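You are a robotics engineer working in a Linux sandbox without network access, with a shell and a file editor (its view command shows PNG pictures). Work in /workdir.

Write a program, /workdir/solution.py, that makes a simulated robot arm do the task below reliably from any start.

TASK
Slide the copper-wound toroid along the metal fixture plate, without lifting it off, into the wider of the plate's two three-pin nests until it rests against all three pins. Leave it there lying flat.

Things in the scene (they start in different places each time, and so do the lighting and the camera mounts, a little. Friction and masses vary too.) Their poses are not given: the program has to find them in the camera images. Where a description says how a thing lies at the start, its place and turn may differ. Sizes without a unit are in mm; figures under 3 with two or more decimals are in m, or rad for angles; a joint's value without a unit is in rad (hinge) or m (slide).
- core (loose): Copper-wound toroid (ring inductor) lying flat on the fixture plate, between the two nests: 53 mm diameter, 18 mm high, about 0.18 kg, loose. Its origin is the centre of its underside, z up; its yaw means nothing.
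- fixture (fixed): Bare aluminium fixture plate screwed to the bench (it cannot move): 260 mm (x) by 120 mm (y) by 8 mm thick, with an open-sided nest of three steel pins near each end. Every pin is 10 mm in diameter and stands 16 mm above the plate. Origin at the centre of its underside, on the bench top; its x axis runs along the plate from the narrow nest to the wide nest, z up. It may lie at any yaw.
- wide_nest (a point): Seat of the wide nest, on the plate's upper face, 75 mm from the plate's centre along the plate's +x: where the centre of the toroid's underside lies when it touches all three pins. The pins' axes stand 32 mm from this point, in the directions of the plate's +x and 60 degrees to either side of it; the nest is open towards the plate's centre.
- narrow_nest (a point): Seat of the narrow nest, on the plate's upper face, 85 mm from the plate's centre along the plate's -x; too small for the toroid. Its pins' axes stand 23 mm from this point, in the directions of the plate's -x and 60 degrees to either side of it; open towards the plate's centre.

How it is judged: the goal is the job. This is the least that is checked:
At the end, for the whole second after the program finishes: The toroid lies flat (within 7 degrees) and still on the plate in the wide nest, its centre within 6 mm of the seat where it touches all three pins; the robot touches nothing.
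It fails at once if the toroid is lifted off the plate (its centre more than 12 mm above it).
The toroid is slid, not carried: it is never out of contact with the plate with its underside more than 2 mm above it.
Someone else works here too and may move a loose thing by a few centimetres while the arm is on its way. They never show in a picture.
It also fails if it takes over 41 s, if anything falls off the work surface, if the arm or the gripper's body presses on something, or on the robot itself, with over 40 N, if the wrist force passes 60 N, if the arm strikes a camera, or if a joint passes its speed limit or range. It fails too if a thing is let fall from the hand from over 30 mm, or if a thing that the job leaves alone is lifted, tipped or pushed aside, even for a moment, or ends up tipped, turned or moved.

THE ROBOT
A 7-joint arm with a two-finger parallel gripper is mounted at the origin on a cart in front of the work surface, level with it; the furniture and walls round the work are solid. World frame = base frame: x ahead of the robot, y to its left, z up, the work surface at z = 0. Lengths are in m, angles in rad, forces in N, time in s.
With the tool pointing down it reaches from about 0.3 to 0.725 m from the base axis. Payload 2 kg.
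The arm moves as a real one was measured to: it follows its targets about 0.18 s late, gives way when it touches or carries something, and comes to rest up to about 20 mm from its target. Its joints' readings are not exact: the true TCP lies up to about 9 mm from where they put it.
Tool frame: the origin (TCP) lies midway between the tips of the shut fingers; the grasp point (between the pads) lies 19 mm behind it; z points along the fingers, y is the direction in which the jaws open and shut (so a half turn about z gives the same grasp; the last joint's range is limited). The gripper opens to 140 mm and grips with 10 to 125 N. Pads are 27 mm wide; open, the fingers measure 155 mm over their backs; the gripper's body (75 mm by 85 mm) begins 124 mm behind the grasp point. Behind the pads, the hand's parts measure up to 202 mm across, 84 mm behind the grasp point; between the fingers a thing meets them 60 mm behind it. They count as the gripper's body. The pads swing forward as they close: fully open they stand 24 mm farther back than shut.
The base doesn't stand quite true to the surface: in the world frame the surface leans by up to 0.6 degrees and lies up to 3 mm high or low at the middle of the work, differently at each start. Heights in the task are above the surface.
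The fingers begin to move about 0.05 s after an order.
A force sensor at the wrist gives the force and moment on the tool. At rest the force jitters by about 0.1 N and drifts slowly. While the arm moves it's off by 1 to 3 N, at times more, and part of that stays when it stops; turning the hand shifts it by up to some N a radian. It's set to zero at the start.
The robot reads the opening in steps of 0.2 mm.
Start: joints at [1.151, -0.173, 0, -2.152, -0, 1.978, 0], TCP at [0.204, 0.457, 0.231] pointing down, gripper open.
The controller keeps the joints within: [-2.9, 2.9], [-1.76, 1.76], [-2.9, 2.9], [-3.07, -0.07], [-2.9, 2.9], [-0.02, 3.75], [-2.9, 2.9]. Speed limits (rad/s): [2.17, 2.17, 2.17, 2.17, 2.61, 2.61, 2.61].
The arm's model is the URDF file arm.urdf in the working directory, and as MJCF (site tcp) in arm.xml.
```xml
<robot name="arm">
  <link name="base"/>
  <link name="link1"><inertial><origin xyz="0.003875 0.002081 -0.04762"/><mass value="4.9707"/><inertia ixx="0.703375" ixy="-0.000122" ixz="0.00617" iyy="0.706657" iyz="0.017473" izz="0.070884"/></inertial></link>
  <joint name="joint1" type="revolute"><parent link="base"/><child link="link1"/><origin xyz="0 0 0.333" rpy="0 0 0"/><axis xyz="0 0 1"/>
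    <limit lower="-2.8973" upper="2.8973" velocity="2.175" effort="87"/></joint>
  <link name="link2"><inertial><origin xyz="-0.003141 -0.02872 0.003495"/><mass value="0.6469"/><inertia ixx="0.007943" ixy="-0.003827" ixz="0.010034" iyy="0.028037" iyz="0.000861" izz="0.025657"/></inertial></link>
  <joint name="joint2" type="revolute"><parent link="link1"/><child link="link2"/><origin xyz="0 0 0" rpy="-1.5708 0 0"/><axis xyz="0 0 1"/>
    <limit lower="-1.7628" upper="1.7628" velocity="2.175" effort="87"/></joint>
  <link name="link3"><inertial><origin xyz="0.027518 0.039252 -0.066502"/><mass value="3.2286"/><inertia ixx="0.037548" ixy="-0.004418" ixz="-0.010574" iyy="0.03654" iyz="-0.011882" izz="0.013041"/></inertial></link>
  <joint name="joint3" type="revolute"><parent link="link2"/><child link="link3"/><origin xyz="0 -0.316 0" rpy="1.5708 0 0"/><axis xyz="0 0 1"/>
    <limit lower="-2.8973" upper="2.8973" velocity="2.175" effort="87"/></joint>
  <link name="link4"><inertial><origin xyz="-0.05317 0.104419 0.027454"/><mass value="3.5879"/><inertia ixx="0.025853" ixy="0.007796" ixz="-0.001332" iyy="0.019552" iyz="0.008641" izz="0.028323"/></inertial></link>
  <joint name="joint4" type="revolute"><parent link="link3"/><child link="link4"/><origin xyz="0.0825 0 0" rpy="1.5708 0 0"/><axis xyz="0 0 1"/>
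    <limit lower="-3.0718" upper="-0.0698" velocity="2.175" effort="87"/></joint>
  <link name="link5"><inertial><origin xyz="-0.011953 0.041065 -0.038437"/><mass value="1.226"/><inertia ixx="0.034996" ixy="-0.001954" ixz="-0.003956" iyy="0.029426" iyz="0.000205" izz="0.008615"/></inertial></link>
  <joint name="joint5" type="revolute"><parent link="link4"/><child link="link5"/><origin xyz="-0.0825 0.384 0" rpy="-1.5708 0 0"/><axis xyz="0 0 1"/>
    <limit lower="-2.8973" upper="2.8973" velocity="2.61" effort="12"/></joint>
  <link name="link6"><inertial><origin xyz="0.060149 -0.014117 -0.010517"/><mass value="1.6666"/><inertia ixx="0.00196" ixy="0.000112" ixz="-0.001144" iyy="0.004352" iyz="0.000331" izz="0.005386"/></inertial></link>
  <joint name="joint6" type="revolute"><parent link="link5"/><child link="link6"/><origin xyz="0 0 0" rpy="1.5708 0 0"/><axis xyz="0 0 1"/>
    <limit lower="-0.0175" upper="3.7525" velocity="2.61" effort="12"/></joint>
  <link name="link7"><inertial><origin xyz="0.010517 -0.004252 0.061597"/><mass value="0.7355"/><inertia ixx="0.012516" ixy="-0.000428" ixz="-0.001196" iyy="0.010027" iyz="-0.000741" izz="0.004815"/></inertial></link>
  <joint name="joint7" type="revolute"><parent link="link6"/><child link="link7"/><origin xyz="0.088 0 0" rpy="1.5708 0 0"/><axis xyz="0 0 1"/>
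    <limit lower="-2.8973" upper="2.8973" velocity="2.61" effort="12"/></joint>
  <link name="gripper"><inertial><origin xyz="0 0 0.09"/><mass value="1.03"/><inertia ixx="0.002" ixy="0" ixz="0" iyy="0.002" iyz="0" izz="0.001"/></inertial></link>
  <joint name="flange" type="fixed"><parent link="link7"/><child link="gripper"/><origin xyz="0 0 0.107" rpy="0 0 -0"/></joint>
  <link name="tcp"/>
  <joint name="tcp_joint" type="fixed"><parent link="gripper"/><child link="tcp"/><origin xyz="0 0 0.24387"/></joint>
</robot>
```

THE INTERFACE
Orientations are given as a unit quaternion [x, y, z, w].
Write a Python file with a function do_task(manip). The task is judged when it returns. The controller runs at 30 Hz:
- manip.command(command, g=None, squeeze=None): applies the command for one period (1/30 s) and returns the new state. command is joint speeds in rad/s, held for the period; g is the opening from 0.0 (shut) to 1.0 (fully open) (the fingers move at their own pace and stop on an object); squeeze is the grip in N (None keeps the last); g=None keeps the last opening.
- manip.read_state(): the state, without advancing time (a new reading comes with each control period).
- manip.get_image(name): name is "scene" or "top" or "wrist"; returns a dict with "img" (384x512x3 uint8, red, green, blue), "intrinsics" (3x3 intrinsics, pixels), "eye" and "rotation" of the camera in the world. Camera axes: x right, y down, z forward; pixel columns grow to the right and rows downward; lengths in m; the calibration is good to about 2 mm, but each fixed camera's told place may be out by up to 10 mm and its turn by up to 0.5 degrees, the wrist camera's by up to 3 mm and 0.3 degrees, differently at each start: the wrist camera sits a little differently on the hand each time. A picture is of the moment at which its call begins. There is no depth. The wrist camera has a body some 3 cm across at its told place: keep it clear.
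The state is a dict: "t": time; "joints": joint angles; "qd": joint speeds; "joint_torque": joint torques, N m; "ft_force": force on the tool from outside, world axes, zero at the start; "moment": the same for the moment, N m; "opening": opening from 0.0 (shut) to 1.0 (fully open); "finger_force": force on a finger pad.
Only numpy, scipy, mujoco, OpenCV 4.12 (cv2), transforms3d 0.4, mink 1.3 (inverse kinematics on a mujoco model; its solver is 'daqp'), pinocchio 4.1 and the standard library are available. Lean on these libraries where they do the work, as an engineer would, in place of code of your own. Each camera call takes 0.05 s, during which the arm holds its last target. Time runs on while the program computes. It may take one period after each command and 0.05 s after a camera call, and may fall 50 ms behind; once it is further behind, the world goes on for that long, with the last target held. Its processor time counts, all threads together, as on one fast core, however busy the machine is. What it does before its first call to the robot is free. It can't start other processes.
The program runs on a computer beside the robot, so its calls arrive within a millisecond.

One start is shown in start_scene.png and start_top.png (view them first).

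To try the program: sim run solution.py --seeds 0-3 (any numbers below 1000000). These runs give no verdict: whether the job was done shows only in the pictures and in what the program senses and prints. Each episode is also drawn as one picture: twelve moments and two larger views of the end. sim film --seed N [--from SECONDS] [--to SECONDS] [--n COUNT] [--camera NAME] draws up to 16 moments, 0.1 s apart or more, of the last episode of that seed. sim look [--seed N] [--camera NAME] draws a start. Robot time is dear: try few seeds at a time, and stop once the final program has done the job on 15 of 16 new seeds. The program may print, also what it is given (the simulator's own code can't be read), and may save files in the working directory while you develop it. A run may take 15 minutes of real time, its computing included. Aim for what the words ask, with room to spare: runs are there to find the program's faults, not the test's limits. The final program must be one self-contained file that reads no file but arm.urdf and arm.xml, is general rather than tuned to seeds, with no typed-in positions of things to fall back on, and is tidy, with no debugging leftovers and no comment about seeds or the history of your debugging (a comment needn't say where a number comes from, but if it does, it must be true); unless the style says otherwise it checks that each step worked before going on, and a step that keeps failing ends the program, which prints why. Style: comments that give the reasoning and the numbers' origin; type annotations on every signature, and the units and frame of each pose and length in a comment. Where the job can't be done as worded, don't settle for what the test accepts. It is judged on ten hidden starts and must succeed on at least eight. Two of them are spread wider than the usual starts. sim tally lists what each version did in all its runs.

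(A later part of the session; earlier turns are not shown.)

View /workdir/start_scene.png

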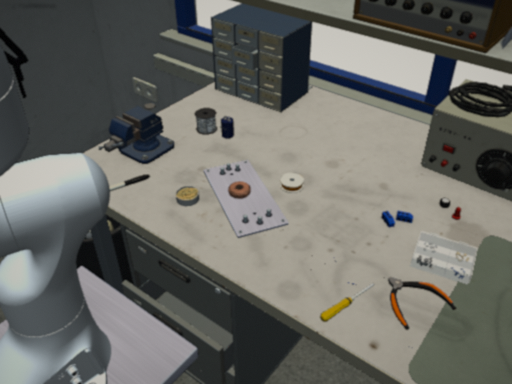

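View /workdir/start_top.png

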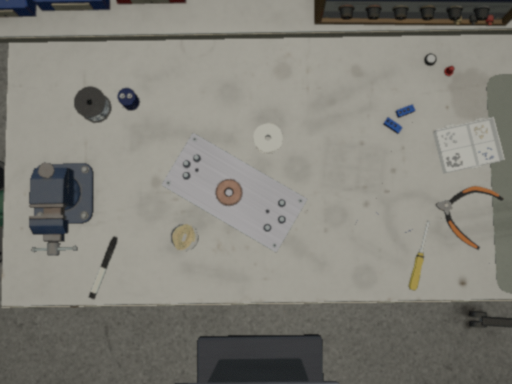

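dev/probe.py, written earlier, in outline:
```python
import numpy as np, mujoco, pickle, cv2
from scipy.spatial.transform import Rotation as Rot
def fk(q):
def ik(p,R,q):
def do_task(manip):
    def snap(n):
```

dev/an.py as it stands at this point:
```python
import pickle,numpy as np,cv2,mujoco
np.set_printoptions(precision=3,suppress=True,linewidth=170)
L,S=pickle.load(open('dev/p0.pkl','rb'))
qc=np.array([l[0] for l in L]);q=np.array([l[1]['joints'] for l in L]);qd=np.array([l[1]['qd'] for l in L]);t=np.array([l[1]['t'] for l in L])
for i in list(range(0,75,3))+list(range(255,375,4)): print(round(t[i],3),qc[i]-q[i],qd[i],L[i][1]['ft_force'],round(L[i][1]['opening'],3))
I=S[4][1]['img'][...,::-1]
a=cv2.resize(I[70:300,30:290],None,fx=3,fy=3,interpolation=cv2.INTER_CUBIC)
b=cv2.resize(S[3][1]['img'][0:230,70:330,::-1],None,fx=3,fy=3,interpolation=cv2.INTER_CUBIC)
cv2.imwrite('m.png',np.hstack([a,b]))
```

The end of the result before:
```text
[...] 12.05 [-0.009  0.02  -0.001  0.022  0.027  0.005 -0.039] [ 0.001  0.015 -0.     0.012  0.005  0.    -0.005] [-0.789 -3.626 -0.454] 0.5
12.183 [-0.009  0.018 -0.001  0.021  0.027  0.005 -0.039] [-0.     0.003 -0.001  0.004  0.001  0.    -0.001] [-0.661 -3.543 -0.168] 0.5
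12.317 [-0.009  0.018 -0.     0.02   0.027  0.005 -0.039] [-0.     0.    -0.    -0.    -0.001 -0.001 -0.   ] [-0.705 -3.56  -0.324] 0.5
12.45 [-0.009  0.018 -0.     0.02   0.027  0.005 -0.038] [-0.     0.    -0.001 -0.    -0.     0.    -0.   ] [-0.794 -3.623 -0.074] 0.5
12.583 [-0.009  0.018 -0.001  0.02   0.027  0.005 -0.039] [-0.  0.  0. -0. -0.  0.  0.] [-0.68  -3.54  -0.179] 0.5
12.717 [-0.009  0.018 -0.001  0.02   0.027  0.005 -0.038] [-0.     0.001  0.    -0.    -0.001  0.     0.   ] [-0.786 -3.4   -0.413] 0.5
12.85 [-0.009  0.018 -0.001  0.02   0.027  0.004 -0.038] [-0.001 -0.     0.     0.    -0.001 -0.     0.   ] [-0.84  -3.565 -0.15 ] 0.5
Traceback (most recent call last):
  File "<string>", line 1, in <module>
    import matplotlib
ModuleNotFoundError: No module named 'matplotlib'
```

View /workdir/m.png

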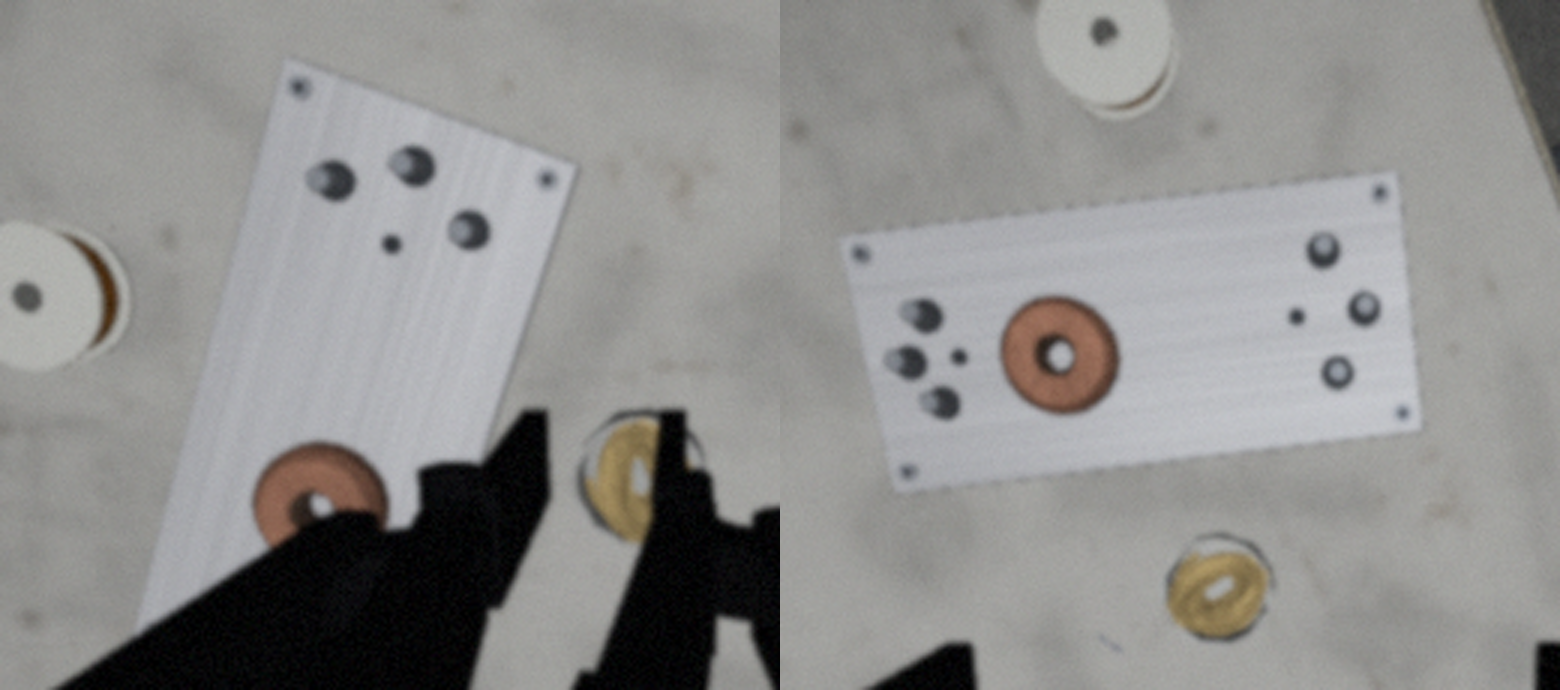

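```bash
cd /workdir; cat > dev/model.py <<'E'
import pickle,numpy as np,mujoco
from scipy.optimize import least_squares
np.set_printoptions(precision=3,suppress=True,linewidth=170)
class Arm:
    def __init__(s,p,q0):
        s.m=mujoco.MjModel.from_xml_path('arm.xml'); s.m.opt.gravity[:]=0; s.m.opt.timestep=1/600
        s.m.dof_frictionloss[:]=np.abs(p[:7]); s.m.dof_solimp[:,:2]=.999; s.m.dof_solref[:,0]=.004
        s.d=mujoco.MjData(s.m); s.d.qpos[:]=q0; s.qt=q0.copy(); s.hist=[q0.copy()]*200; s.p=p
        s.J=np.zeros((6,7)); s.b=s.m.body('gripper').id; mujoco.mj_forward(s.m,s.d)
    def step(s,v,n=20):
        p=s.p;Kq=np.array([40,30,50,25,35,25,10.]);Dq=np.array([4,6,5,5,3,2,1.])
        Kx=np.repeat([p[7]*100,p[8]*10],3);Dx=np.repeat([p[9]*10,p[10]],3)
        s.qt=s.qt+v/30
        for i in range(n):
            s.hist.append(s.qt); k=abs(p[11])*6; a=k%1; qt=s.hist[-1-int(k)]*(1-a)+s.hist[-2-int(k)]*a
            mujoco.mj_jacBody(s.m,s.d,s.J[:3],s.J[3:],s.b);J=s.J;e=qt-s.d.qpos;w=s.d.qvel
            s.d.qfrc_applied[:]=Kq*e-Dq*w+J.T@(Kx*(J@e)-Dx*(J@w)); mujoco.mj_step(s.m,s.d)
        return s.d.qpos.copy()
if __name__=='__main__':
    L,S=pickle.load(open('dev/p0.pkl','rb'))
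    qc=np.array([l[0] for l in L]);q=np.array([l[1]['joints'] for l in L])
    def res(p):
        a=Arm(p,q[0]); return np.array([a.step((c-a.qt)*30) for c in qc]).ravel()-q.ravel()
    r=least_squares(res,np.array([.8,.8,.8,.8,.8,.4,.4,4,1.5,3.7,2,2.]),diff_step=.02,max_nfev=15)
    print(r.x,r.fun.reshape(-1,7).std(0)); np.save('dev/par.npy',r.x)
E
time python dev/model.py
cat > dev/geo.py <<'E'
import pickle,numpy as np,cv2
from scipy.spatial.transform import Rotation as Rot
np.set_printoptions(precision=4,suppress=True,linewidth=170)
L,S=pickle.load(open('dev/p0.pkl','rb'))
def bp(im,uv,z):
    r=Rot.from_quat(im['rotation']).as_matrix()@np.linalg.solve(im['intrinsics'],[*uv,1]);return im['eye']+r*(z-im['eye'][2])/r[2]
for z in(.3,.35,.4,.45,.5): print(z,bp(S[0][1],(256,33),z),bp(S[1][1],(400,33),z))
print('cab',bp(S[1][1],(281,99),0),bp(S[1][1],(215,79),0))
im=S[3][1]; g=cv2.GaussianBlur(im['img'][...,0].astype('f4'),(0,0),1)
P=[]
for u,v in [(862,254),(908,471),(1380,192),(1402,412),(959,356),(1297,316)]:
    u=int((u-780)/3+70);v=int(v/3);w=g[v-4:v+5,u-4:u+5];d=np.clip(np.median(w)-w-8,0,None);yy,xx=np.mgrid[-4:5,-4:5]
    P.append(bp(im,(u+(d*xx).sum()/d.sum(),v+(d*yy).sum()/d.sum()),.008)[:2])
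P=np.array(P);x=P[5]-P[4];print(np.linalg.norm(x));s=.16/np.linalg.norm(x);x/=np.linalg.norm(x)
print((P-P[5])@np.array([x,[-x[1],x[0]]]).T*s+[.075,0])
cv2.imwrite('m.png',cv2.resize(np.hstack([S[0][1]['img'],S[1][1]['img']])[...,::-1],None,fx=1.5,fy=1.5))
E
python dev/geo.py
```

View /workdir/pics/film_2_0.png

```text
[0.872 0.773 0.744 0.883 0.954 0.365 0.556 5.263 1.727 4.328 1.891 9.505] [0.001 0.001 0.001 0.002 0.001 0.001 0.001]
0.3 [0.7513 0.0067 0.3   ] [ 0.8642 -0.1544  0.3   ]
0.35 [0.7346 0.0061 0.35  ] [ 0.7448 -0.202   0.35  ]
0.4 [0.7179 0.0056 0.4   ] [ 0.6253 -0.2496  0.4   ]
0.45 [0.7013 0.0051 0.45  ] [ 0.5059 -0.2972  0.45  ]
0.5 [0.6846 0.0046 0.5   ] [ 0.3864 -0.3448  0.5   ]
cab [0.9199 0.2156 0.    ] [0.9145 0.4746 0.    ]
0.16385879037803247
[[-0.1201  0.05  ]
 [-0.1205 -0.0499]
 [ 0.1196  0.0496]
 [ 0.12   -0.0497]
 [-0.085   0.    ]
 [ 0.075   0.    ]]

real	0m18.278s
user	0m19.701s
sys	0m0.128s
```

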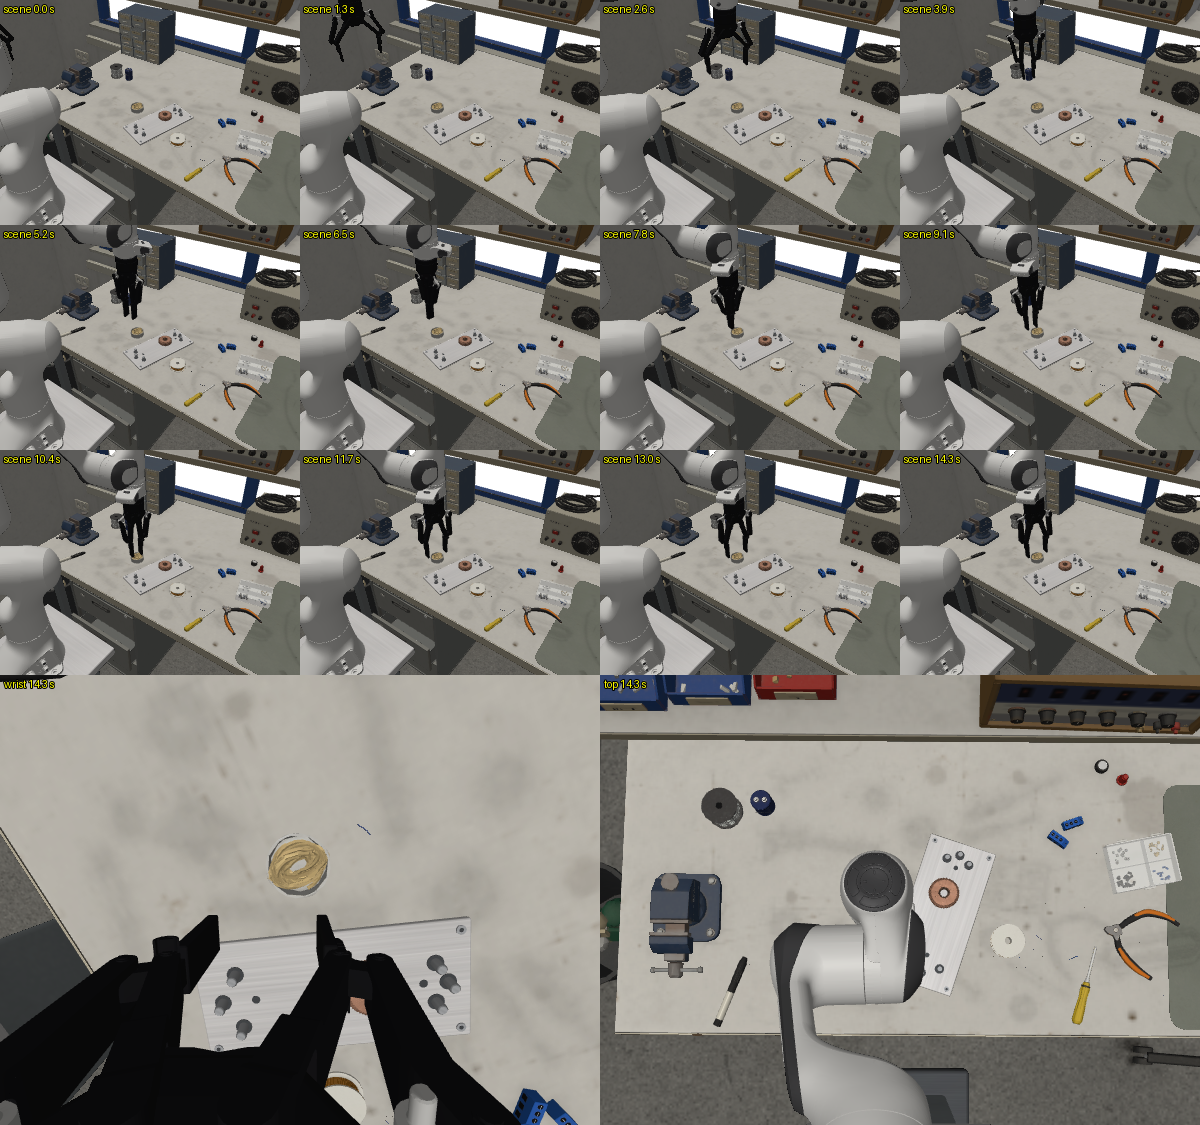

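```bash
cd /workdir; cat > dev/tune.py <<'E'
import sys;sys.path.insert(0,'dev')
from model import *
from probe import ik,fk,Rot,m,d
par=np.load('dev/par.npy')
Kq=np.diag([40,30,50,25,35,25,10.]);Kx=np.diag([500]*3+[17]*3);fr=np.array([.85,.8,.75,.85,.9,.4,.55])
def run(kp,ki,ff,lag,seed,fs=1,v0=.01):
    rng=np.random.default_rng(seed);yaw=rng.uniform(-2.5,2.5)
    R=Rot.from_euler('z',yaw).as_matrix()@np.diag([1,-1,-1.]);p=np.array([.5,rng.uniform(-.15,.15),.1])
    q=ik(p,R,np.array([0,.1,0,-2.2,0,2.3,-yaw]));pp=par.copy();pp[:7]*=fs;a=Arm(pp,q);qr=q.copy();H=[q]*10;I=np.zeros(7);out=[];F=np.zeros(7)
    u_=R[:,0]
    for dp,T in[(u_*.04-[0,0,.05],1),(np.array([0,0,-.03]),1.5),(np.array([0,0,.004]),.3),(-u_*.035,.9),(-u_*.035+R[:,1]*.004,.9),(-u_*.015,1.)]:
        n=int(T*30);E=[];q1=ik(p+dp,R,qr);q0=qr.copy()
        for i in range(1,n+13):
            u=min(1,i/n);u=u*u*(3-2*u);qr=q0+(q1-q0)*u;v=(qr-H[-1])*30;H.append(qr)
            e=H[-1-lag]-q;I+=ki*e/30
            fk(qr);J=np.zeros((6,7));mujoco.mj_jacSite(m,d,J[:3],J[3:],0);mujoco.mj_jacBody(m,d,J[:3],J[3:],m.body('gripper').id)
            F=ff*np.linalg.solve(Kq+J.T@Kx@J,fr*np.tanh(v/v0))
            q=a.step((qr+kp*e+I+F-a.qt)*30);E.append(fk(q)[0]-fk(H[-lag])[0])
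        p=p+dp;E=np.array(E)*1e3;out.append([np.abs(E[:,2]).max(),np.linalg.norm(E[:,:2],axis=1).max(),np.linalg.norm(E[-1])])
    return np.array(out)
for c in[(0,0,0,6),(0,3,0,6),(.5,3,0,6),(1,4,0,6),(1,6,0,6),(1.5,6,0,6),(0,0,1,6),(0,2,1,6),(.5,2,.8,6),(.5,3,.8,6),(1,3,.8,6),(1,3,.8,5),(1,4,.8,5),(1,2,1,5)]:
    o=np.array([run(*c,s,fs) for s,fs in enumerate([1,1,.7,1.3,1,1])]);print(c,o.mean((0,1)),o.max((0,1)))
E
python dev/tune.py
```

```text
(0, 0, 0, 6) [2.799 5.091 3.964] [ 6.15  10.064  8.981]
(0, 3, 0, 6) [3.259 3.97  2.653] [6.262 7.964 7.26 ]
(0.5, 3, 0, 6) [2.802 2.804 1.595] [5.181 6.736 2.921]
(1, 4, 0, 6) [2.488 3.301 1.941] [4.808 5.908 4.905]
(1, 6, 0, 6) [3.34  4.182 2.911] [5.955 6.916 7.103]
(1.5, 6, 0, 6) [408.36  769.146 393.592] [1158.044 1557.186 1007.265]
(0, 0, 1, 6) [1.055 2.155 1.756] [2.991 4.025 3.362]
(0, 2, 1, 6) [1.533 1.671 1.374] [4.246 3.213 3.821]
(0.5, 2, 0.8, 6) [1.461 1.886 1.279] [3.164 4.701 3.115]
(0.5, 3, 0.8, 6) [1.645 1.986 1.304] [3.942 4.84  3.001]
(1, 3, 0.8, 6) [1.455 1.971 1.087] [3.408 3.028 2.85 ]
(1, 3, 0.8, 5) [1.929 2.263 1.397] [4.261 3.707 3.939]
(1, 4, 0.8, 5) [2.114 2.495 1.291] [4.234 4.407 3.89 ]
(1, 2, 1, 5) [1.559 1.933 1.377] [3.856 3.12  3.14 ]
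```

```bash
cd /workdir; python - <<'E'
s=open('dev/tune.py').read()
s=s.replace("F=np.zeros(7)","F=np.zeros(7);B=np.zeros(7)").replace("F=ff*np.linalg.solve(Kq+J.T@Kx@J,fr*np.tanh(v/v0))","B=np.clip(B+v/30/v0,-1,1);F=ff*np.linalg.solve(Kq+J.T@Kx@J,fr*B)")
s=s[:s.index("for c in[")]+'''
for v0 in(.0003,.001):
  for c in[(0,0,1,6),(0,2,.9,6),(.5,1,.9,6),(.5,2,.9,6),(.5,2,1,6),(.5,2,.9,5),(.5,3,.9,6),(.7,2,.9,6)]:
    o=np.array([run(*c,s,fs,v0) for s,fs in enumerate([1,1,.7,1.3,1,1])]);print(v0,c,o.mean((0,1)),o.max((0,1)))
'''
open('dev/tune.py','w').write(s)
E
python dev/tune.py
```

```text
0.0003 (0, 0, 1, 6) [1.233 1.594 1.248] [2.978 3.294 3.638]
0.0003 (0, 2, 0.9, 6) [2.142 2.141 1.874] [4.557 4.263 5.229]
0.0003 (0.5, 1, 0.9, 6) [1.325 1.374 1.059] [2.781 2.326 2.571]
0.0003 (0.5, 2, 0.9, 6) [1.603 1.485 1.131] [2.749 2.53  2.983]
0.0003 (0.5, 2, 1, 6) [1.676 1.53  1.212] [3.026 2.83  3.503]
0.0003 (0.5, 2, 0.9, 5) [2.297 2.444 1.868] [4.43  3.96  4.655]
0.0003 (0.5, 3, 0.9, 6) [2.039 1.673 1.304] [3.492 3.133 3.072]
0.0003 (0.7, 2, 0.9, 6) [1.501 1.483 1.071] [2.657 2.646 2.603]
0.001 (0, 0, 1, 6) [1.25  1.681 1.271] [2.976 3.295 3.637]
0.001 (0, 2, 0.9, 6) [2.123 2.278 1.833] [4.556 4.496 5.229]
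0.001 (0.5, 1, 0.9, 6) [1.356 1.45  1.096] [2.779 2.323 2.796]
0.001 (0.5, 2, 0.9, 6) [1.637 1.638 1.183] [2.746 3.231 2.982]
0.001 (0.5, 2, 1, 6) [1.719 1.768 1.281] [3.087 3.943 3.231]
0.001 (0.5, 2, 0.9, 5) [2.366 2.572 1.903] [4.428 4.191 4.654]
0.001 (0.5, 3, 0.9, 6) [2.102 1.942 1.384] [3.375 4.028 3.067]
0.001 (0.7, 2, 0.9, 6) [1.544 1.637 1.138] [2.655 3.532 2.819]
```

```bash
cd /workdir; cat > solution.py <<'E'
"""Slide the toroid into the fixture plate's wide nest.

The top camera finds the plate roughly. The wrist camera then measures plate and toroid
in the same picture and in the arm's own frame, so most calibration errors cancel.
The part-open fingers push the toroid like a fork: two contacts steer it and nothing can
lift it. Where the fork has no room behind the toroid, the fingers first pinch it, press
it on the plate and drag it clear. The last millimetres are pushed until the pins resist.

Units are m, rad, N and s. "World" is the base frame as the joint readings give it.
"Plate frame" has its origin at the centre of the plate's upper face, x towards the wide
nest, z up. A "heading" is the yaw of the tool's -x axis, the wrist camera's side.
"""
from __future__ import annotations

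from collections import deque
from dataclasses import dataclass
from typing import Any, Callable

import cv2
import mink
import mujoco
import numpy as np
from scipy.ndimage import map_coordinates
from scipy.optimize import least_squares
from scipy.spatial.transform import Rotation

Array = np.ndarray

# Plate and toroid (m, plate frame), from the task's description.
PLATE_HALF = np.array([0.130, 0.060])
PLATE_THICKNESS = 0.008
SEAT = np.array([0.075, 0.0])
NARROW_SEAT = np.array([-0.085, 0.0])
_FAN = np.array([[np.cos(a), np.sin(a)] for a in np.radians([-60, 0, 60])])
PINS = np.vstack([SEAT + 0.032 * _FAN, NARROW_SEAT - 0.023 * _FAN])
PIN_RADIUS = 0.005
TOROID_RADIUS = 0.0265
TOROID_MID_HEIGHT = 0.009
# Flat dark marks, free of parallax: a dot on each seat and four corner screws, whose
# places were measured in a wrist picture.
MARKS = np.array([SEAT, NARROW_SEAT, [0.12, 0.05], [0.12, -0.05], [-0.12, 0.05], [-0.12, -0.05]])

# Hand (m). A pad is half of the 155 mm over the backs less the 140 mm opening thick.
FULL_OPENING = 0.140
PAD_WIDTH = 0.027
PAD_THICKNESS = 0.0075
# The fork's edges meet the toroid 34 degrees either side of the heading: wide enough to
# steer it, blunt enough not to wedge it.
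FORK_OPENING = 0.030
FORK_REACH = PAD_WIDTH / 2 + np.sqrt(TOROID_RADIUS**2 - (FORK_OPENING / 2) ** 2)  # TCP to toroid
FORK_MAX_SKEW = np.radians(25)  # between heading and travel; stays inside those 34 degrees
PINCH_OPENING = 0.078  # 12 mm free on each side of the toroid
PINCH_SWING = 0.006  # pads stand back this much at that opening (100 mm links, 24 mm when open)
STANDOFF = 0.008  # gap behind the toroid on the way down: twice the wrist camera's error
PIN_MARGIN = 0.005  # least planned gap from a pad to a pin
MAX_OVERHANG = 0.015  # of a pad beyond the plate; other things stand some 30 mm from it

# Heights of the TCP above the plate (m).
SURVEY_HEIGHT = 0.140  # the whole plate shows between the open fingers
HOVER_HEIGHT = 0.032  # 14 mm over the toroid
PUSH_HEIGHT = 0.005  # midway between the plate and the toroid's widest part

# Places for the toroid's centre (m, plate frame).
STAGING = np.array([0.005, 0.0])  # the fork has ample room behind it here
MOUTH = SEAT - [0.025, 0.0]  # be on the axis by here, well before the side pins
THRESHOLD = SEAT - [0.008, 0.0]  # last look before pushing by feel
SEATED_WITHIN = 0.002

# Forces (N), above the sensor's 1 to 3 N error in motion and far below the 40 N limit.
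TOUCH_FORCE = 4.0
SEAT_FORCE = 6.0
BLOCKED_FORCE = 15.0

DT = 1 / 30
MAX_ATTEMPTS = 4
LAST_START = 29.0  # s; a push takes about 11 s of the 41 s allowed


class StepFailed(Exception):
    """A step's check did not pass; the message says why."""


def unit(angle: float) -> Array:
    """Unit vector in the plane at `angle` (rad)."""
    return np.array([np.cos(angle), np.sin(angle)])


def turn(angle: float) -> Array:
    """2x2 matrix of a rotation by `angle` (rad)."""
    return np.column_stack([unit(angle), unit(angle + np.pi / 2)])


def wrap(angle: float) -> float:
    """The same angle (rad) within [-pi, pi)."""
    return (angle + np.pi) % (2 * np.pi) - np.pi


# ---------------------------------------------------------------------------- vision


@dataclass(frozen=True)
class Plate:
    """Pose of the plate frame. Its lean of up to 0.6 degrees is left to the margins."""

    origin: Array  # m, world
    yaw: float  # rad, world

    def to_world(self, xy: Array, height: float = 0.0) -> Array:
        """Points (..., 2) at `height` (m, plate frame) as (..., 3) in the world."""
        flat = xy @ turn(self.yaw).T
        return self.origin + np.concatenate([flat, np.full_like(flat[..., :1], height)], axis=-1)

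    def from_world(self, point: Array) -> Array:
        """Plate-frame xy (m) of a world point."""
        return (point - self.origin)[:2] @ turn(self.yaw)


class Picture:
    """A camera image with its calibration."""

    def __init__(self, shot: dict[str, Any]) -> None:
        self.rgb = shot["img"].astype(np.float32)
        self.eye = np.asarray(shot["eye"])  # m, world
        rotation = Rotation.from_quat(shot["rotation"]).as_matrix()
        self.projection = np.asarray(shot["intrinsics"]) @ rotation.T

    def project(self, points: Array) -> Array:
        """Pixels (column, row) of world points (m)."""
        rays = (points - self.eye) @ self.projection.T
        return rays[..., :2] / rays[..., 2:]

    def sample(self, points: Array) -> Array:
        """Colours at a 2-D array of world points (m); black outside the image."""
        pixels = self.project(points).astype(np.float32)
        return cv2.remap(self.rgb, pixels, None, cv2.INTER_LINEAR)


def grid(half: tuple[float, float] | Array, step: float) -> Array:
    """Grid (rows along y, columns along x, 2) of xy within +-`half`, `step` apart (m)."""
    counts = np.round(np.asarray(half) / step).astype(int)
    return np.stack(np.meshgrid(*(np.arange(-n, n + 1) * step for n in counts)), axis=-1)


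def dark_spots(rgb: Array, radius: float) -> Array:
    """How much darker spots of about `radius` pixels are than all around them, as a share.

    Works on red, in which the copper is nearly as bright as the plate. The closing keeps
    edges and large dark things such as the fingers from responding.
    """
    red = cv2.GaussianBlur(rgb[..., 0], (0, 0), radius / 2)
    size = 2 * round(2.5 * radius) + 1
    around = cv2.morphologyEx(red, cv2.MORPH_CLOSE, np.ones((size, size), np.uint8))
    return (around - red) / (around + 20)


def search_plate(picture: Picture, centre: Array, half: tuple[float, float]) -> Plate:
    """Best match for the pattern of pins and marks, at any yaw.

    The plate's centre is sought within +-`half` (m, world x and y) of `centre` (m, world).
    """
    step, border = 0.002, 70  # m a cell; cells to cover the plate's half diagonal
    cells = grid(np.add(half, border * step), step)
    spots = dark_spots(picture.sample(Plate(centre, 0.0).to_world(cells)), 0.005 / step)
    # Cap the response so that many spots outvote a few black ones, and subtract its
    # local mean so that busy texture earns nothing.
    spots = np.minimum(spots, 0.25)
    spots = cv2.GaussianBlur(spots, (0, 0), 1.0) - cv2.GaussianBlur(spots, (0, 0), 4.0)
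    rows, columns = np.array(spots.shape) - 2 * border
    best_score, best = -np.inf, Plate(centre, 0.0)
    for yaw in np.radians(np.arange(-180, 180, 2)):
        shifts = np.round(np.vstack([PINS, MARKS]) @ turn(yaw).T / step).astype(int) + border
        votes = sum(spots[v : v + rows, u : u + columns] for u, v in shifts)
        _, score, _, (u, v) = cv2.minMaxLoc(votes)
        if score > best_score:
            best_score = score
            best = Plate(centre + np.append(cells[v + border, u + border], 0.0), yaw)
    return best


def find_mark(picture: Picture, plate: Plate, mark: Array) -> Array | None:
    """Pixel of the mark expected at `mark` (m, plate frame); None if hidden or absent."""
    step = 0.0005
    cells = grid((0.012, 0.012), step)
    patch = picture.sample(plate.to_world(mark + cells))
    spots = dark_spots(patch, 0.003 / step)
    near = np.linalg.norm(cells, axis=-1) < 0.007
    _, depth, _, (u, v) = cv2.minMaxLoc(spots, near.astype(np.uint8))
    distance = np.linalg.norm(cells - cells[v, u], axis=-1)
    # A mark in plain sight has evenly bright metal all round it.
    rim = patch[..., 2][(distance > 0.006) & (distance < 0.008)]
    if depth < 0.12 or rim.min() < 0.7 * rim.max():
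        return None
    weights = np.maximum(spots - depth / 2, 0) * (distance < 0.005)
    offset = np.tensordot(weights, cells, 2) / weights.sum()
    return picture.project(plate.to_world(mark + offset))


def fit_plate(picture: Picture, guess: Plate, slack: float) -> tuple[Plate, int]:
    """Refine `guess`, good to about `slack` (m); also counts the marks that fit the result.

    The marks' spacing gives the plate's height. With few marks in sight the guess fills in.
    """
    found = [(mark, find_mark(picture, guess, mark)) for mark in MARKS]
    found = [(mark, pixel) for mark, pixel in found if pixel is not None]
    if not found:
        return guess, 0
    marks, pixels = (np.array(column) for column in zip(*found))

    def moved(change: Array) -> Plate:
        """The guess shifted by change[:3] and turned by change[3] at its ends (m)."""
        return Plate(guess.origin + change[:3], guess.yaw + change[3] / PLATE_HALF[0])

    def misses(change: Array) -> Array:
        """Pixel errors of the marks."""
        return picture.project(moved(change).to_world(marks)) - pixels

    def residuals(change: Array) -> Array:
        """Errors in standard deviations, allowing a mark 0.3 pixels."""
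        return np.append(misses(change) / 0.3, change / slack)

    change = least_squares(residuals, np.zeros(4), loss="soft_l1", x_scale=0.001).x
    return moved(change), int(np.sum(np.linalg.norm(misses(change), axis=1) < 1.5))


def find_toroid(picture: Picture, plate: Plate) -> Array:
    """The toroid's centre (m, plate frame): found by colour, then fitted to its outline."""
    step = 0.001
    cells = grid(PLATE_HALF + 0.02, step)
    red, green, blue = cv2.split(picture.sample(plate.to_world(cells, TOROID_MID_HEIGHT)))
    copper = (red > 1.25 * green) & (red > 1.45 * blue) & (red > 40)
    count, labels, stats, _ = cv2.connectedComponentsWithStats(copper.astype(np.uint8))
    areas = stats[1:, cv2.CC_STAT_AREA] * step**2
    if count < 2 or areas.max() < 0.4 * np.pi * TOROID_RADIUS**2:
        raise StepFailed("no toroid is in sight on the plate")
    blob = cells[labels == 1 + areas.argmax()].astype(np.float32)
    rough = np.array(cv2.minEnclosingCircle(blob)[0])

    # Copper is dark in blue however it is lit, so the outline is where blue rises fastest.
    radii = TOROID_RADIUS + np.linspace(-0.005, 0.005, 41)
    spokes = np.array([unit(a) for a in np.radians(np.arange(0, 360, 4))])
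    points = plate.to_world(rough + spokes[:, None] * radii[:, None], TOROID_MID_HEIGHT)
    pixels = np.moveaxis(picture.project(points), -1, 0)
    profiles = map_coordinates(picture.rgb[..., 2], pixels[::-1], order=1)
    rise = np.maximum(np.diff(profiles, axis=1), 0) ** 2 + 1e-6
    edges = rise @ (radii[1:] + radii[:-1]) / 2 / rise.sum(axis=1)
    # Spokes that end on a finger or a pin say nothing about the outline.
    outside = profiles[:, -1]
    clear = outside > 0.8 * np.percentile(outside, 85)
    outline = (rough + spokes * edges[:, None])[clear]
    circle = least_squares(
        lambda c: np.linalg.norm(outline - c[:2], axis=1) - c[2],
        np.append(rough, TOROID_RADIUS), loss="cauchy", f_scale=0.0004, x_scale=0.001,
    ).x
    if clear.mean() < 0.3 or abs(circle[2] - TOROID_RADIUS) > 0.0025:
        raise StepFailed("the copper thing on the plate does not have the toroid's outline")
    return circle[:2]


# ------------------------------------------------------------------------------- arm


class Arm:
    """Moves the downward-pointing tool, making up for the arm's softness and friction."""

    # Rounded from a model fitted to logged free motion: the arm acts as springs at the joints
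    # (N m/rad) and at the flange (N/m, N m/rad), with dry joint friction (N m). Untreated,
    # that leaves the TCP up to 10 mm off; with the terms below, 1 to 3 mm in that model.
    JOINT_SPRINGS = np.diag([40.0, 30, 50, 25, 35, 25, 10])
    FLANGE_SPRINGS = np.diag([500.0, 500, 500, 17, 17, 17])
    FRICTION = 0.9 * np.array([0.85, 0.8, 0.75, 0.85, 0.9, 0.4, 0.55])
    P_GAIN, I_GAIN = 0.5, 1.0  # a P gain of 1.5 made the model unstable
    LAG_PERIODS = 6  # the arm's 0.18 s lag, rounded up
    WRIST_LIMIT = 2.78  # rad; leaves the corrections room inside joint 7's 2.9

    def __init__(self, manip: Any) -> None:
        self.manip = manip
        self.model = mujoco.MjModel.from_xml_path("arm.xml")
        self.kinematics = mink.Configuration(self.model)
        self.state = manip.read_state()
        self.target = np.array(self.state["joints"])  # the controller's own target
        self.path = deque([self.target] * (self.LAG_PERIODS + 1), self.LAG_PERIODS + 1)
        self.integral = np.zeros(7)
        self.sliding = np.zeros(7)  # -1 to 1: the way each joint last moved
        self.opening = FULL_OPENING  # m, as ordered

    def tcp(self) -> Array:
        """Measured TCP (m, world)."""
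        self.kinematics.update(self.state["joints"])
        return self.kinematics.data.site("tcp").xpos.copy()

    def force(self) -> Array:
        """Force on the tool (N, world), including the sensor's offset."""
        return np.array(self.state["ft_force"])

    @staticmethod
    def wrist_angle(point: Array, heading: float) -> float:
        """Joint 7 (rad) for a TCP at `point` (m, world) and `heading`, elbow straight up."""
        return wrap(np.arctan2(point[1], point[0]) - heading - np.pi)

    def solve(self, point: Array, heading: float) -> Array:
        """Joints (rad) for a TCP at `point` (m, world) and `heading` (rad, world)."""
        seed = self.path[-1].copy()
        seed[[0, 2, 4, 6]] = np.arctan2(point[1], point[0]), 0, 0, self.wrist_angle(point, heading)
        seed[6] = np.clip(seed[6], -self.WRIST_LIMIT, self.WRIST_LIMIT)
        self.kinematics.update(seed)
        down = mink.SO3.from_z_radians(heading + np.pi) @ mink.SO3.from_x_radians(np.pi)
        pose = mink.FrameTask("tcp", "site", position_cost=1.0, orientation_cost=0.3)
        pose.set_target(mink.SE3.from_rotation_and_translation(down, point))
        for _ in range(20):
            speeds = mink.solve_ik(self.kinematics, [pose], 1.0, "daqp", damping=1e-5)
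            self.kinematics.integrate_inplace(speeds, 1.0)
            if np.linalg.norm(pose.compute_error(self.kinematics)) < 1e-4:
                return self.kinematics.q
        raise StepFailed(f"the arm cannot reach {np.round(point, 3)}")

    def step(self, joints: Array, pressing: bool = False) -> None:
        """Follow `joints` (rad) for one period. `pressing` keeps the integral from winding up."""
        self.sliding = np.clip(self.sliding + (joints - self.path[-1]) / 0.0005, -1, 1)
        self.path.append(joints)
        error = self.path[0] - self.state["joints"]
        if not pressing:
            self.integral = np.clip(self.integral + self.I_GAIN * error * DT, -0.02, 0.02)
        self.kinematics.update(joints)
        jacobian = self.kinematics.get_frame_jacobian("gripper", "body")
        stiffness = self.JOINT_SPRINGS + jacobian.T @ self.FLANGE_SPRINGS @ jacobian
        lead = np.linalg.solve(stiffness, self.FRICTION * self.sliding)
        wanted = np.clip(joints + lead + self.P_GAIN * error + self.integral, *self.model.jnt_range.T)
        speeds = np.clip((wanted - self.target) / DT, -1.8, 1.8)  # the lowest limit is 2.17
        self.target = self.target + speeds * DT
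        self.state = self.manip.command(speeds, g=self.opening / FULL_OPENING, squeeze=25.0)

    def rest(self, seconds: float, pressing: bool = False) -> Array:
        """Hold the pose; returns the force (N, world) averaged over the last 0.1 s."""
        forces = []
        for _ in range(round(seconds / DT)):
            self.step(self.path[-1], pressing)
            forces.append(self.force())
        return np.mean(forces[-3:], axis=0)

    def set_opening(self, opening: float, pressing: bool = False) -> None:
        """Bring the jaws to `opening` (m) at a gentle 80 mm/s while holding the pose."""
        periods = int(abs(opening - self.opening) / 0.08 / DT) + 2
        for self.opening in np.linspace(self.opening, opening, periods):
            self.step(self.path[-1], pressing)
        self.rest(0.2, pressing)

    def move(self, point: Array, heading: float, speed: float,
             until: Callable[[], bool] | None = None, pressing: bool = False) -> bool:
        """Move the TCP to `point` (m, world) at a mean `speed` (m/s).

        Stops where it is, and returns True, once `until` holds for two periods running.
        Joints are interpolated, which is straight enough over the short moves near the plate.
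        """
        start, goal = self.path[-1], self.solve(point, heading)
        seconds = max(np.linalg.norm(point - self.tcp()) / speed, np.abs(goal - start).max(), 0.3)
        periods = int(np.ceil(seconds / DT))  # at most 1 rad/s on average, 1.5 at the peak
        hits = 0
        for i in range(1, periods + self.LAG_PERIODS + 1):
            share = min(i / periods, 1.0)
            self.step(start + (goal - start) * share**2 * (3 - 2 * share), pressing)
            hits = hits + 1 if until is not None and until() else 0
            if hits == 2:
                self.path.extend([np.array(self.state["joints"])] * len(self.path))
                return True
        return False


# -------------------------------------------------------------------------- planning


def pads_fit(tcp: Array, heading: float, opening: float) -> bool:
    """Whether pads `opening` (m) apart can stand at `tcp` (m) and `heading`, in the plate frame.

    They must clear the pins and keep near the plate, with one wholly on it to feel its height.
    """
    half = np.array([PAD_WIDTH, PAD_THICKNESS]) / 2
    corners = half * [[1, 1], [1, -1], [-1, 1], [-1, -1]]
    pins = (PINS - tcp) @ turn(heading)
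    overhangs = []
    for side in (-1, 1):
        centre = np.array([0.0, side * (opening + PAD_THICKNESS) / 2])
        gaps = np.linalg.norm(np.maximum(np.abs(pins - centre) - half, 0), axis=1) - PIN_RADIUS
        if gaps.min() < PIN_MARGIN:
            return False
        overhangs.append(np.max(np.abs(tcp + (centre + corners) @ turn(heading).T) - PLATE_HALF))
    return min(overhangs) < 0 and max(overhangs) < MAX_OVERHANG


def behind(toroid: Array, heading: float) -> Array:
    """Where the fork's TCP comes down to push `toroid` along `heading` (m, rad, plate frame)."""
    return toroid - (FORK_REACH + STANDOFF) * unit(heading)


def waypoints(toroid: Array) -> list[Array]:
    """Places (m, plate frame) to push the toroid to before seating it, with a look at each."""
    places = [(toroid + MOUTH) / 2] if toroid[0] < MOUTH[0] - 0.05 else []
    return places + [place for place in (MOUTH, THRESHOLD) if toroid[0] < place[0] - 0.008]


# ------------------------------------------------------------------------------ task


class Job:
    """The steps of the task, with the latest measurements of plate and toroid."""

    def __init__(self, manip: Any) -> None:
        self.manip = manip
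        self.arm = Arm(manip)
        # The arm's reach in front of it, which the top camera overlooks.
        bench = np.array([0.5, 0.0, PLATE_THICKNESS])
        self.plate = search_plate(Picture(manip.get_image("top")), bench, (0.2, 0.35))
        self.toroid = np.full(2, np.nan)  # m, plate frame; set by every look

    def go(self, xy: Array, height: float, heading: float, speed: float,
           until: Callable[[], bool] | None = None, pressing: bool = False) -> bool:
        """Arm.move with the TCP's `xy`, `height` (m) and `heading` (rad) in the plate frame."""
        point = self.plate.to_world(xy, height)
        return self.arm.move(point, self.plate.yaw + heading, speed, until, pressing)

    def tcp_xy(self) -> Array:
        """Measured TCP (m, plate frame)."""
        return self.plate.from_world(self.arm.tcp())

    def exceeds(self, limit: float, direction: Array) -> Callable[[], bool]:
        """A test for the force along `direction` (world) having grown by `limit` (N) since now."""
        zero = self.arm.rest(0.1)
        return lambda: float((self.arm.force() - zero) @ direction) > limit

    def survey(self) -> None:
        """Measure the whole plate and the toroid with the wrist camera."""
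        self.arm.opening = FULL_OPENING
        # With the TCP 40 mm short of the centre the plate fills the clear part of the view.
        point = self.plate.to_world(np.array([-0.04, 0.0]), SURVEY_HEIGHT)
        wrist = Arm.wrist_angle(point, self.plate.yaw)
        spare = Arm.WRIST_LIMIT - 0.05
        self.arm.move(point, self.plate.yaw + wrist - np.clip(wrist, -spare, spare), 0.3)
        self.arm.rest(0.2)
        picture = Picture(self.manip.get_image("wrist"))
        plate = search_plate(picture, self.plate.origin, (0.05, 0.05))
        plate, _ = fit_plate(picture, plate, 0.02)
        plate, marks = fit_plate(picture, plate, 0.02)
        if marks < 4:
            raise StepFailed(f"the wrist camera confirms only {marks} of the plate's 6 marks")
        self.plate = plate
        self.toroid = find_toroid(picture, plate)

    def look(self) -> float:
        """Measure again from where the hand is; returns how far the toroid has moved (m)."""
        self.arm.rest(0.15)
        picture = Picture(self.manip.get_image("wrist"))
        self.plate, _ = fit_plate(picture, self.plate, 0.001)
        before, self.toroid = self.toroid, find_toroid(picture, self.plate)
        return float(np.linalg.norm(self.toroid - before))

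    def wrist_travel(self, heading: float, places: list[Array]) -> float:
        """Joint 7's turn (rad) to hold `heading` over `places` (plate frame); inf if it can't."""
        angles = [Arm.wrist_angle(self.plate.to_world(p), self.plate.yaw + heading) for p in places]
        if np.abs(angles).max() > Arm.WRIST_LIMIT or np.ptp(angles) > np.pi:
            return np.inf
        return abs(angles[0] - self.arm.state["joints"][6])

    def plan_push(self) -> float | None:
        """Heading (rad, plate frame) at which the fork can push the toroid home, if any."""
        # Aiming beyond the seat keeps the direction sensible for a toroid almost there.
        leg = (waypoints(self.toroid) + [SEAT + [0.005, 0.0]])[0] - self.toroid
        costs = {}
        for heading in np.radians(np.arange(-24, 25, 2)):
            start, end = behind(self.toroid, heading), SEAT - FORK_REACH * unit(heading)
            skew = max(abs(heading), abs(heading - np.arctan2(leg[1], leg[0])))
            travel = self.wrist_travel(heading, [start, end])
            if skew < FORK_MAX_SKEW and travel < np.inf and pads_fit(start, heading, FORK_OPENING):
                costs[heading] = skew + 0.05 * travel
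        return min(costs, key=costs.get, default=None)

    def plan_drag(self) -> float:
        """Heading (rad, plate frame) at which the jaws fit round the toroid."""
        costs = {}
        for heading in np.radians(np.arange(-180, 180, 5)):
            travel = self.wrist_travel(heading, [self.toroid, STAGING])
            if travel < np.inf and pads_fit(self.toroid, heading, PINCH_OPENING):
                costs[heading] = abs(heading) + 0.5 * travel
        if not costs:
            raise StepFailed("the fingers fit neither behind nor round the toroid")
        return min(costs, key=costs.get)

    def hover(self, xy: Array, heading: float, opening: float) -> bool:
        """Wait over `xy` (m, plate frame); False if the toroid was moved in the meantime."""
        self.arm.opening = opening
        self.go(xy, HOVER_HEIGHT, heading, 0.12)
        return self.look() < 0.003

    def touch_down(self, xy: Array, heading: float, expected: float) -> float:
        """Lower the fingertips on to the plate at `xy`; returns the TCP's height (m, plate frame).

        The camera gives the `expected` height only to some 4 mm; a pin or the toroid would
        stop the fingers much higher.
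        """
        touched = self.exceeds(TOUCH_FORCE, np.array([0.0, 0.0, 1.0]))
        if not self.go(xy, expected - 0.014, heading, 0.025, touched):
            raise StepFailed("the fingers did not feel the plate")
        height = self.arm.tcp()[2] - self.plate.origin[2]
        if height > expected + 0.007:
            raise StepFailed("the fingers met something above the plate")
        return height

    def drag_clear(self, heading: float) -> None:
        """Pinch the toroid and slide it to STAGING, pressing it down so that it cannot lift."""
        grip = self.toroid
        # Raised by more than the pads swing forward, so they close just clear of the plate.
        height = self.touch_down(grip, heading, -PINCH_SWING) + 0.0075
        self.go(grip, height, heading, 0.03)
        zero = self.arm.rest(0.1)
        self.arm.set_opening(2 * TOROID_RADIUS - 0.008)
        try:
            if abs(self.arm.state["opening"] * FULL_OPENING - 2 * TOROID_RADIUS) > 0.005:
                raise StepFailed("the jaws did not close on the toroid")
            # Aiming 6 mm too low outweighs the plate's lean and the tracking error together.
            height -= 0.006
            self.go(grip, height, heading, 0.02, pressing=True)
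            if (self.arm.rest(0.1, pressing=True) - zero)[2] < 2.0:
                raise StepFailed("the pinched toroid does not bear on the plate")
            if self.go(STAGING, height, heading, 0.045, pressing=True,
                       until=lambda: np.linalg.norm((self.arm.force() - zero)[:2]) > BLOCKED_FORCE):
                raise StepFailed("the toroid stuck while being dragged")
        finally:
            # Always let go before rising.
            self.arm.set_opening(PINCH_OPENING, pressing=True)
        self.go(self.tcp_xy(), HOVER_HEIGHT, heading, 0.06)
        self.look()
        if np.linalg.norm(self.toroid - STAGING) > 0.02:
            raise StepFailed("the toroid did not follow the drag")

    def push_home(self, heading: float) -> None:
        """Push the toroid with the fork until the pins stop it, then back off."""
        start = behind(self.toroid, heading)
        height = self.touch_down(start, heading, 0.0) + PUSH_HEIGHT
        self.go(start, height, heading, 0.03)
        if self.look() > 0.006:
            raise StepFailed("the toroid moved while the fingers came down")
        backwards = -np.append(unit(self.plate.yaw), 0.0)  # world
        reach = FORK_REACH * unit(heading)  # m, plate frame, TCP to the toroid in the fork
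        for place in waypoints(self.toroid):
            if self.go(place - reach, height, heading, 0.04, self.exceeds(BLOCKED_FORCE, backwards)):
                raise StepFailed("the push was blocked before the nest")
            self.look()
            if np.linalg.norm(self.toroid - place) > 0.010:
                raise StepFailed("the toroid slipped out of the fork")
            # Measuring the reach takes the wrist camera's mounting error out of the aim.
            reach = self.toroid - self.tcp_xy()
        # The soft arm needs a target well past the seat to build up the force.
        beyond = SEAT + [0.016, 0.0] - reach
        resisted = self.go(beyond, height, heading, 0.018, self.exceeds(SEAT_FORCE, backwards))
        self.go(SEAT - reach - STANDOFF * unit(heading), height, heading, 0.025)
        if not resisted:
            raise StepFailed("the pins did not resist the push")

    def withdraw(self) -> None:
        """Raise the fingers straight up, clear of the toroid and the pins."""
        point = self.arm.tcp()
        point[2] = max(point[2], self.plate.origin[2] + HOVER_HEIGHT + 0.01)
        heading = np.arctan2(*-self.arm.kinematics.data.site("tcp").xmat[[3, 0]])
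        self.arm.move(point, heading, 0.06)

    def attempt(self) -> None:
        """One try at the whole job from the last measurement; raises unless it ends seated."""
        # Room for a drag and for planning afresh whenever someone has moved the toroid.
        for _ in range(5):
            heading = self.plan_push()
            if heading is None:
                heading = self.plan_drag()
                if self.hover(self.toroid, heading, PINCH_OPENING):
                    print(f"No room to push at {np.round(self.toroid * 1000)} mm: dragging clear.")
                    self.drag_clear(heading)
            elif self.hover(behind(self.toroid, heading), heading, FORK_OPENING):
                break
        else:
            raise StepFailed("found no way to get behind the toroid")
        self.push_home(heading)
        self.withdraw()
        self.look()
        miss = np.linalg.norm(self.toroid - SEAT)
        if miss > SEATED_WITHIN:
            raise StepFailed(f"the toroid lies {miss * 1000:.1f} mm from the seat")
        print(f"Seated: the pins resisted, and the toroid lies {miss * 1000:.1f} mm from the seat.")


def do_task(manip: Any) -> None:
    """Seat the toroid in the wide nest, or print why that could not be done."""
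    job = Job(manip)
    for number in range(1, MAX_ATTEMPTS + 1):
        try:
            job.survey()
            job.attempt()
            return
        except StepFailed as failure:
            print(f"Attempt {number} failed: {failure}.")
            job.withdraw()
        if job.arm.state["t"] > LAST_START:
            print("Giving up: too little time is left for another attempt.")
            return
    print(f"Giving up after {MAX_ATTEMPTS} attempts.")
E
cat > dev/vt.py <<'E'
import sys,pickle,time;sys.path.insert(0,'.')
from solution import *
np.set_printoptions(precision=4,suppress=True,linewidth=170)
L,S=pickle.load(open('dev/p0.pkl','rb'))
t=time.time();p=search_plate(Picture(S[0][1]),np.array([.5,0,.008]),(.2,.35));print(p,time.time()-t)
print(find_toroid(Picture(S[0][1]),p))
for i in(3,4):
    pic=Picture(S[i][1]);t=time.time()
    q=search_plate(pic,p.origin,(.05,.05));print(q,time.time()-t)
    for k in(0,1): q,n=fit_plate(pic,q,.02);print(q,n,time.time()-t)
    print(find_toroid(pic,q),time.time()-t)
out=[]
for f in [f'pics/look_{i}.png' for i in range(1,7)]+['start_top.png']:
    im=cv2.imread(f);pic=Picture({**S[0][1],'img':im[...,::-1]});p=search_plate(pic,np.array([.5,0,.008]),(.2,.35));print(p,find_toroid(pic,p))
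    for u in pic.project(p.to_world(PINS[:3])):cv2.circle(im,tuple(map(int,u)),6,(0,0,255))
    out.append(im[80:300,130:430])
cv2.imwrite('m.png',np.vstack([np.hstack(out[:4]),np.hstack(out[3:])]))
E
python dev/vt.py
```

View /workdir/m.png

```text
Plate(origin=array([ 0.516, -0.07 ,  0.008]), yaw=np.float64(2.827433388230814)) 0.10118556022644043
Traceback (most recent call last):
  File "/workdir/dev/vt.py", line 6, in <module>
    print(find_toroid(Picture(S[0][1]),p))
          ~~~~~~~~~~~^^^^^^^^^^^^^^^^^^^^
  File "/workdir/solution.py", line 234, in find_toroid
    raise StepFailed("no toroid is in sight on the plate")
solution.StepFailed: no toroid is in sight on the plate
```

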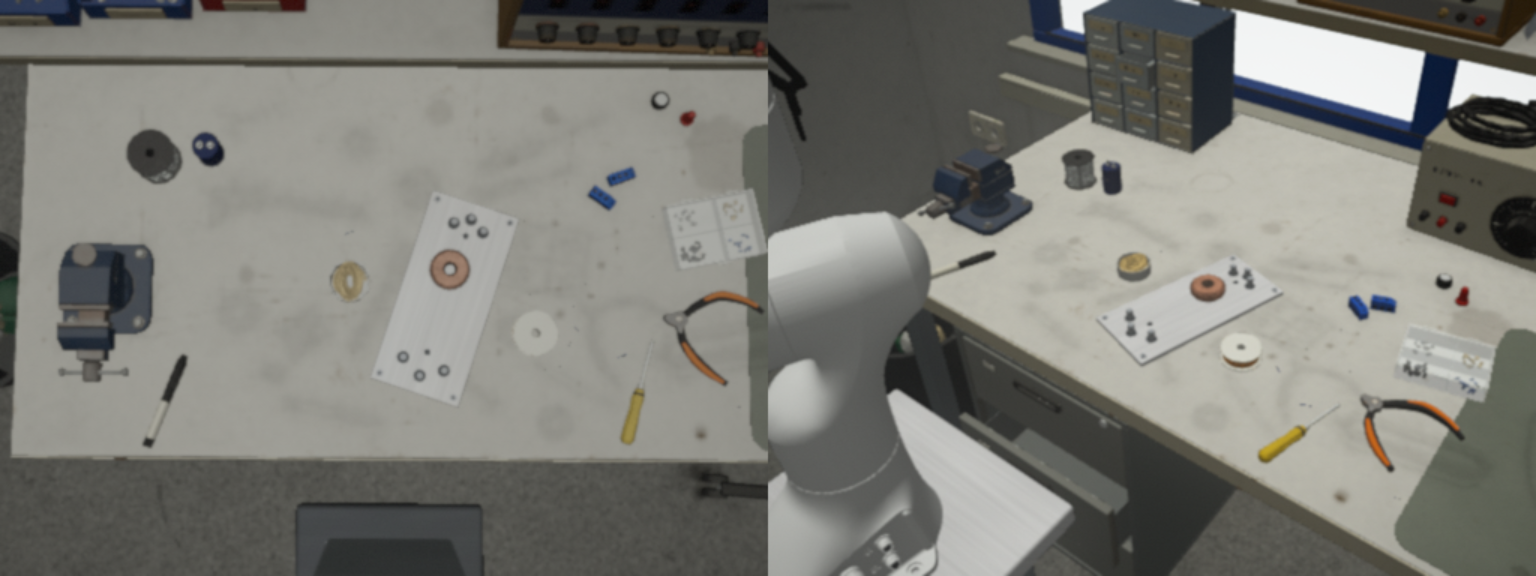

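```bash
cd /workdir; python - <<'E'
s=open('solution.py').read()
s=s.replace('''    red, green, blue = cv2.split(picture.sample(plate.to_world(cells, TOROID_MID_HEIGHT)))
    copper = (red > 1.25 * green) & (red > 1.45 * blue) & (red > 40)
''','''    rgb = picture.sample(plate.to_world(cells, TOROID_MID_HEIGHT))
    # Colours relative to the bare metal (the bright part of the patch) cancel the lighting.
    metal = np.median(rgb[rgb[..., 2] >= np.percentile(rgb[..., 2], 70)], axis=0) + 1
    red, green, blue = cv2.split(rgb / metal)
    copper = (red > 1.15 * green) & (red > 1.25 * blue) & (red > 0.3)
''')
open('solution.py','w').write(s)
E
python dev/vt.py
```

View /workdir/m.png

```text
Plate(origin=array([ 0.516, -0.07 ,  0.008]), yaw=np.float64(2.827433388230814)) 0.06377005577087402
[-0.0356 -0.0059]
Plate(origin=array([ 0.522, -0.072,  0.008]), yaw=np.float64(2.827433388230814)) 0.013507604598999023
Plate(origin=array([ 0.5189, -0.0692,  0.0177]), yaw=np.float64(2.8127054422087823)) 6 0.021378517150878906
Plate(origin=array([ 0.5189, -0.0692,  0.0177]), yaw=np.float64(2.812671423331195)) 6 0.025543928146362305
[-0.0353 -0.0058] 0.034415483474731445
Plate(origin=array([ 0.52 , -0.076,  0.008]), yaw=np.float64(2.792526803190927)) 0.011875391006469727
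Plate(origin=array([ 0.5207, -0.0716,  0.0154]), yaw=np.float64(2.8157226809928377)) 3 0.01833796501159668
Plate(origin=array([ 0.5207, -0.0716,  0.0154]), yaw=np.float64(2.8157749255926303)) 3 0.022399425506591797
[-0.0374 -0.0061] 0.02982926368713379
Plate(origin=array([0.532, 0.092, 0.008]), yaw=np.float64(-3.036872898470133)) [-0.0077 -0.0061]
Plate(origin=array([ 0.544, -0.106,  0.008]), yaw=np.float64(-2.792526803190927)) [-0.0065 -0.0107]
Plate(origin=array([ 0.536, -0.146,  0.008]), yaw=np.float64(0.4537856055185257)) [0.0265 0.0068]
Plate(origin=array([0.48 , 0.04 , 0.008]), yaw=np.float64(-2.4085543677521746)) [ 0.007  -0.0038]
Plate(origin=array([ 0.56 , -0.01 ,  0.008]), yaw=np.float64(-1.6057029118347832)) [-0.0146 -0.0029]
Plate(origin=array([ 0.544, -0.062,  0.008]), yaw=np.float64(-0.5934119456780721)) [-0.0004  0.0052]
Plate(origin=array([0.528, 0.052, 0.008]), yaw=np.float64(-2.0943951023931953)) [-0.0089 -0.0067]
```

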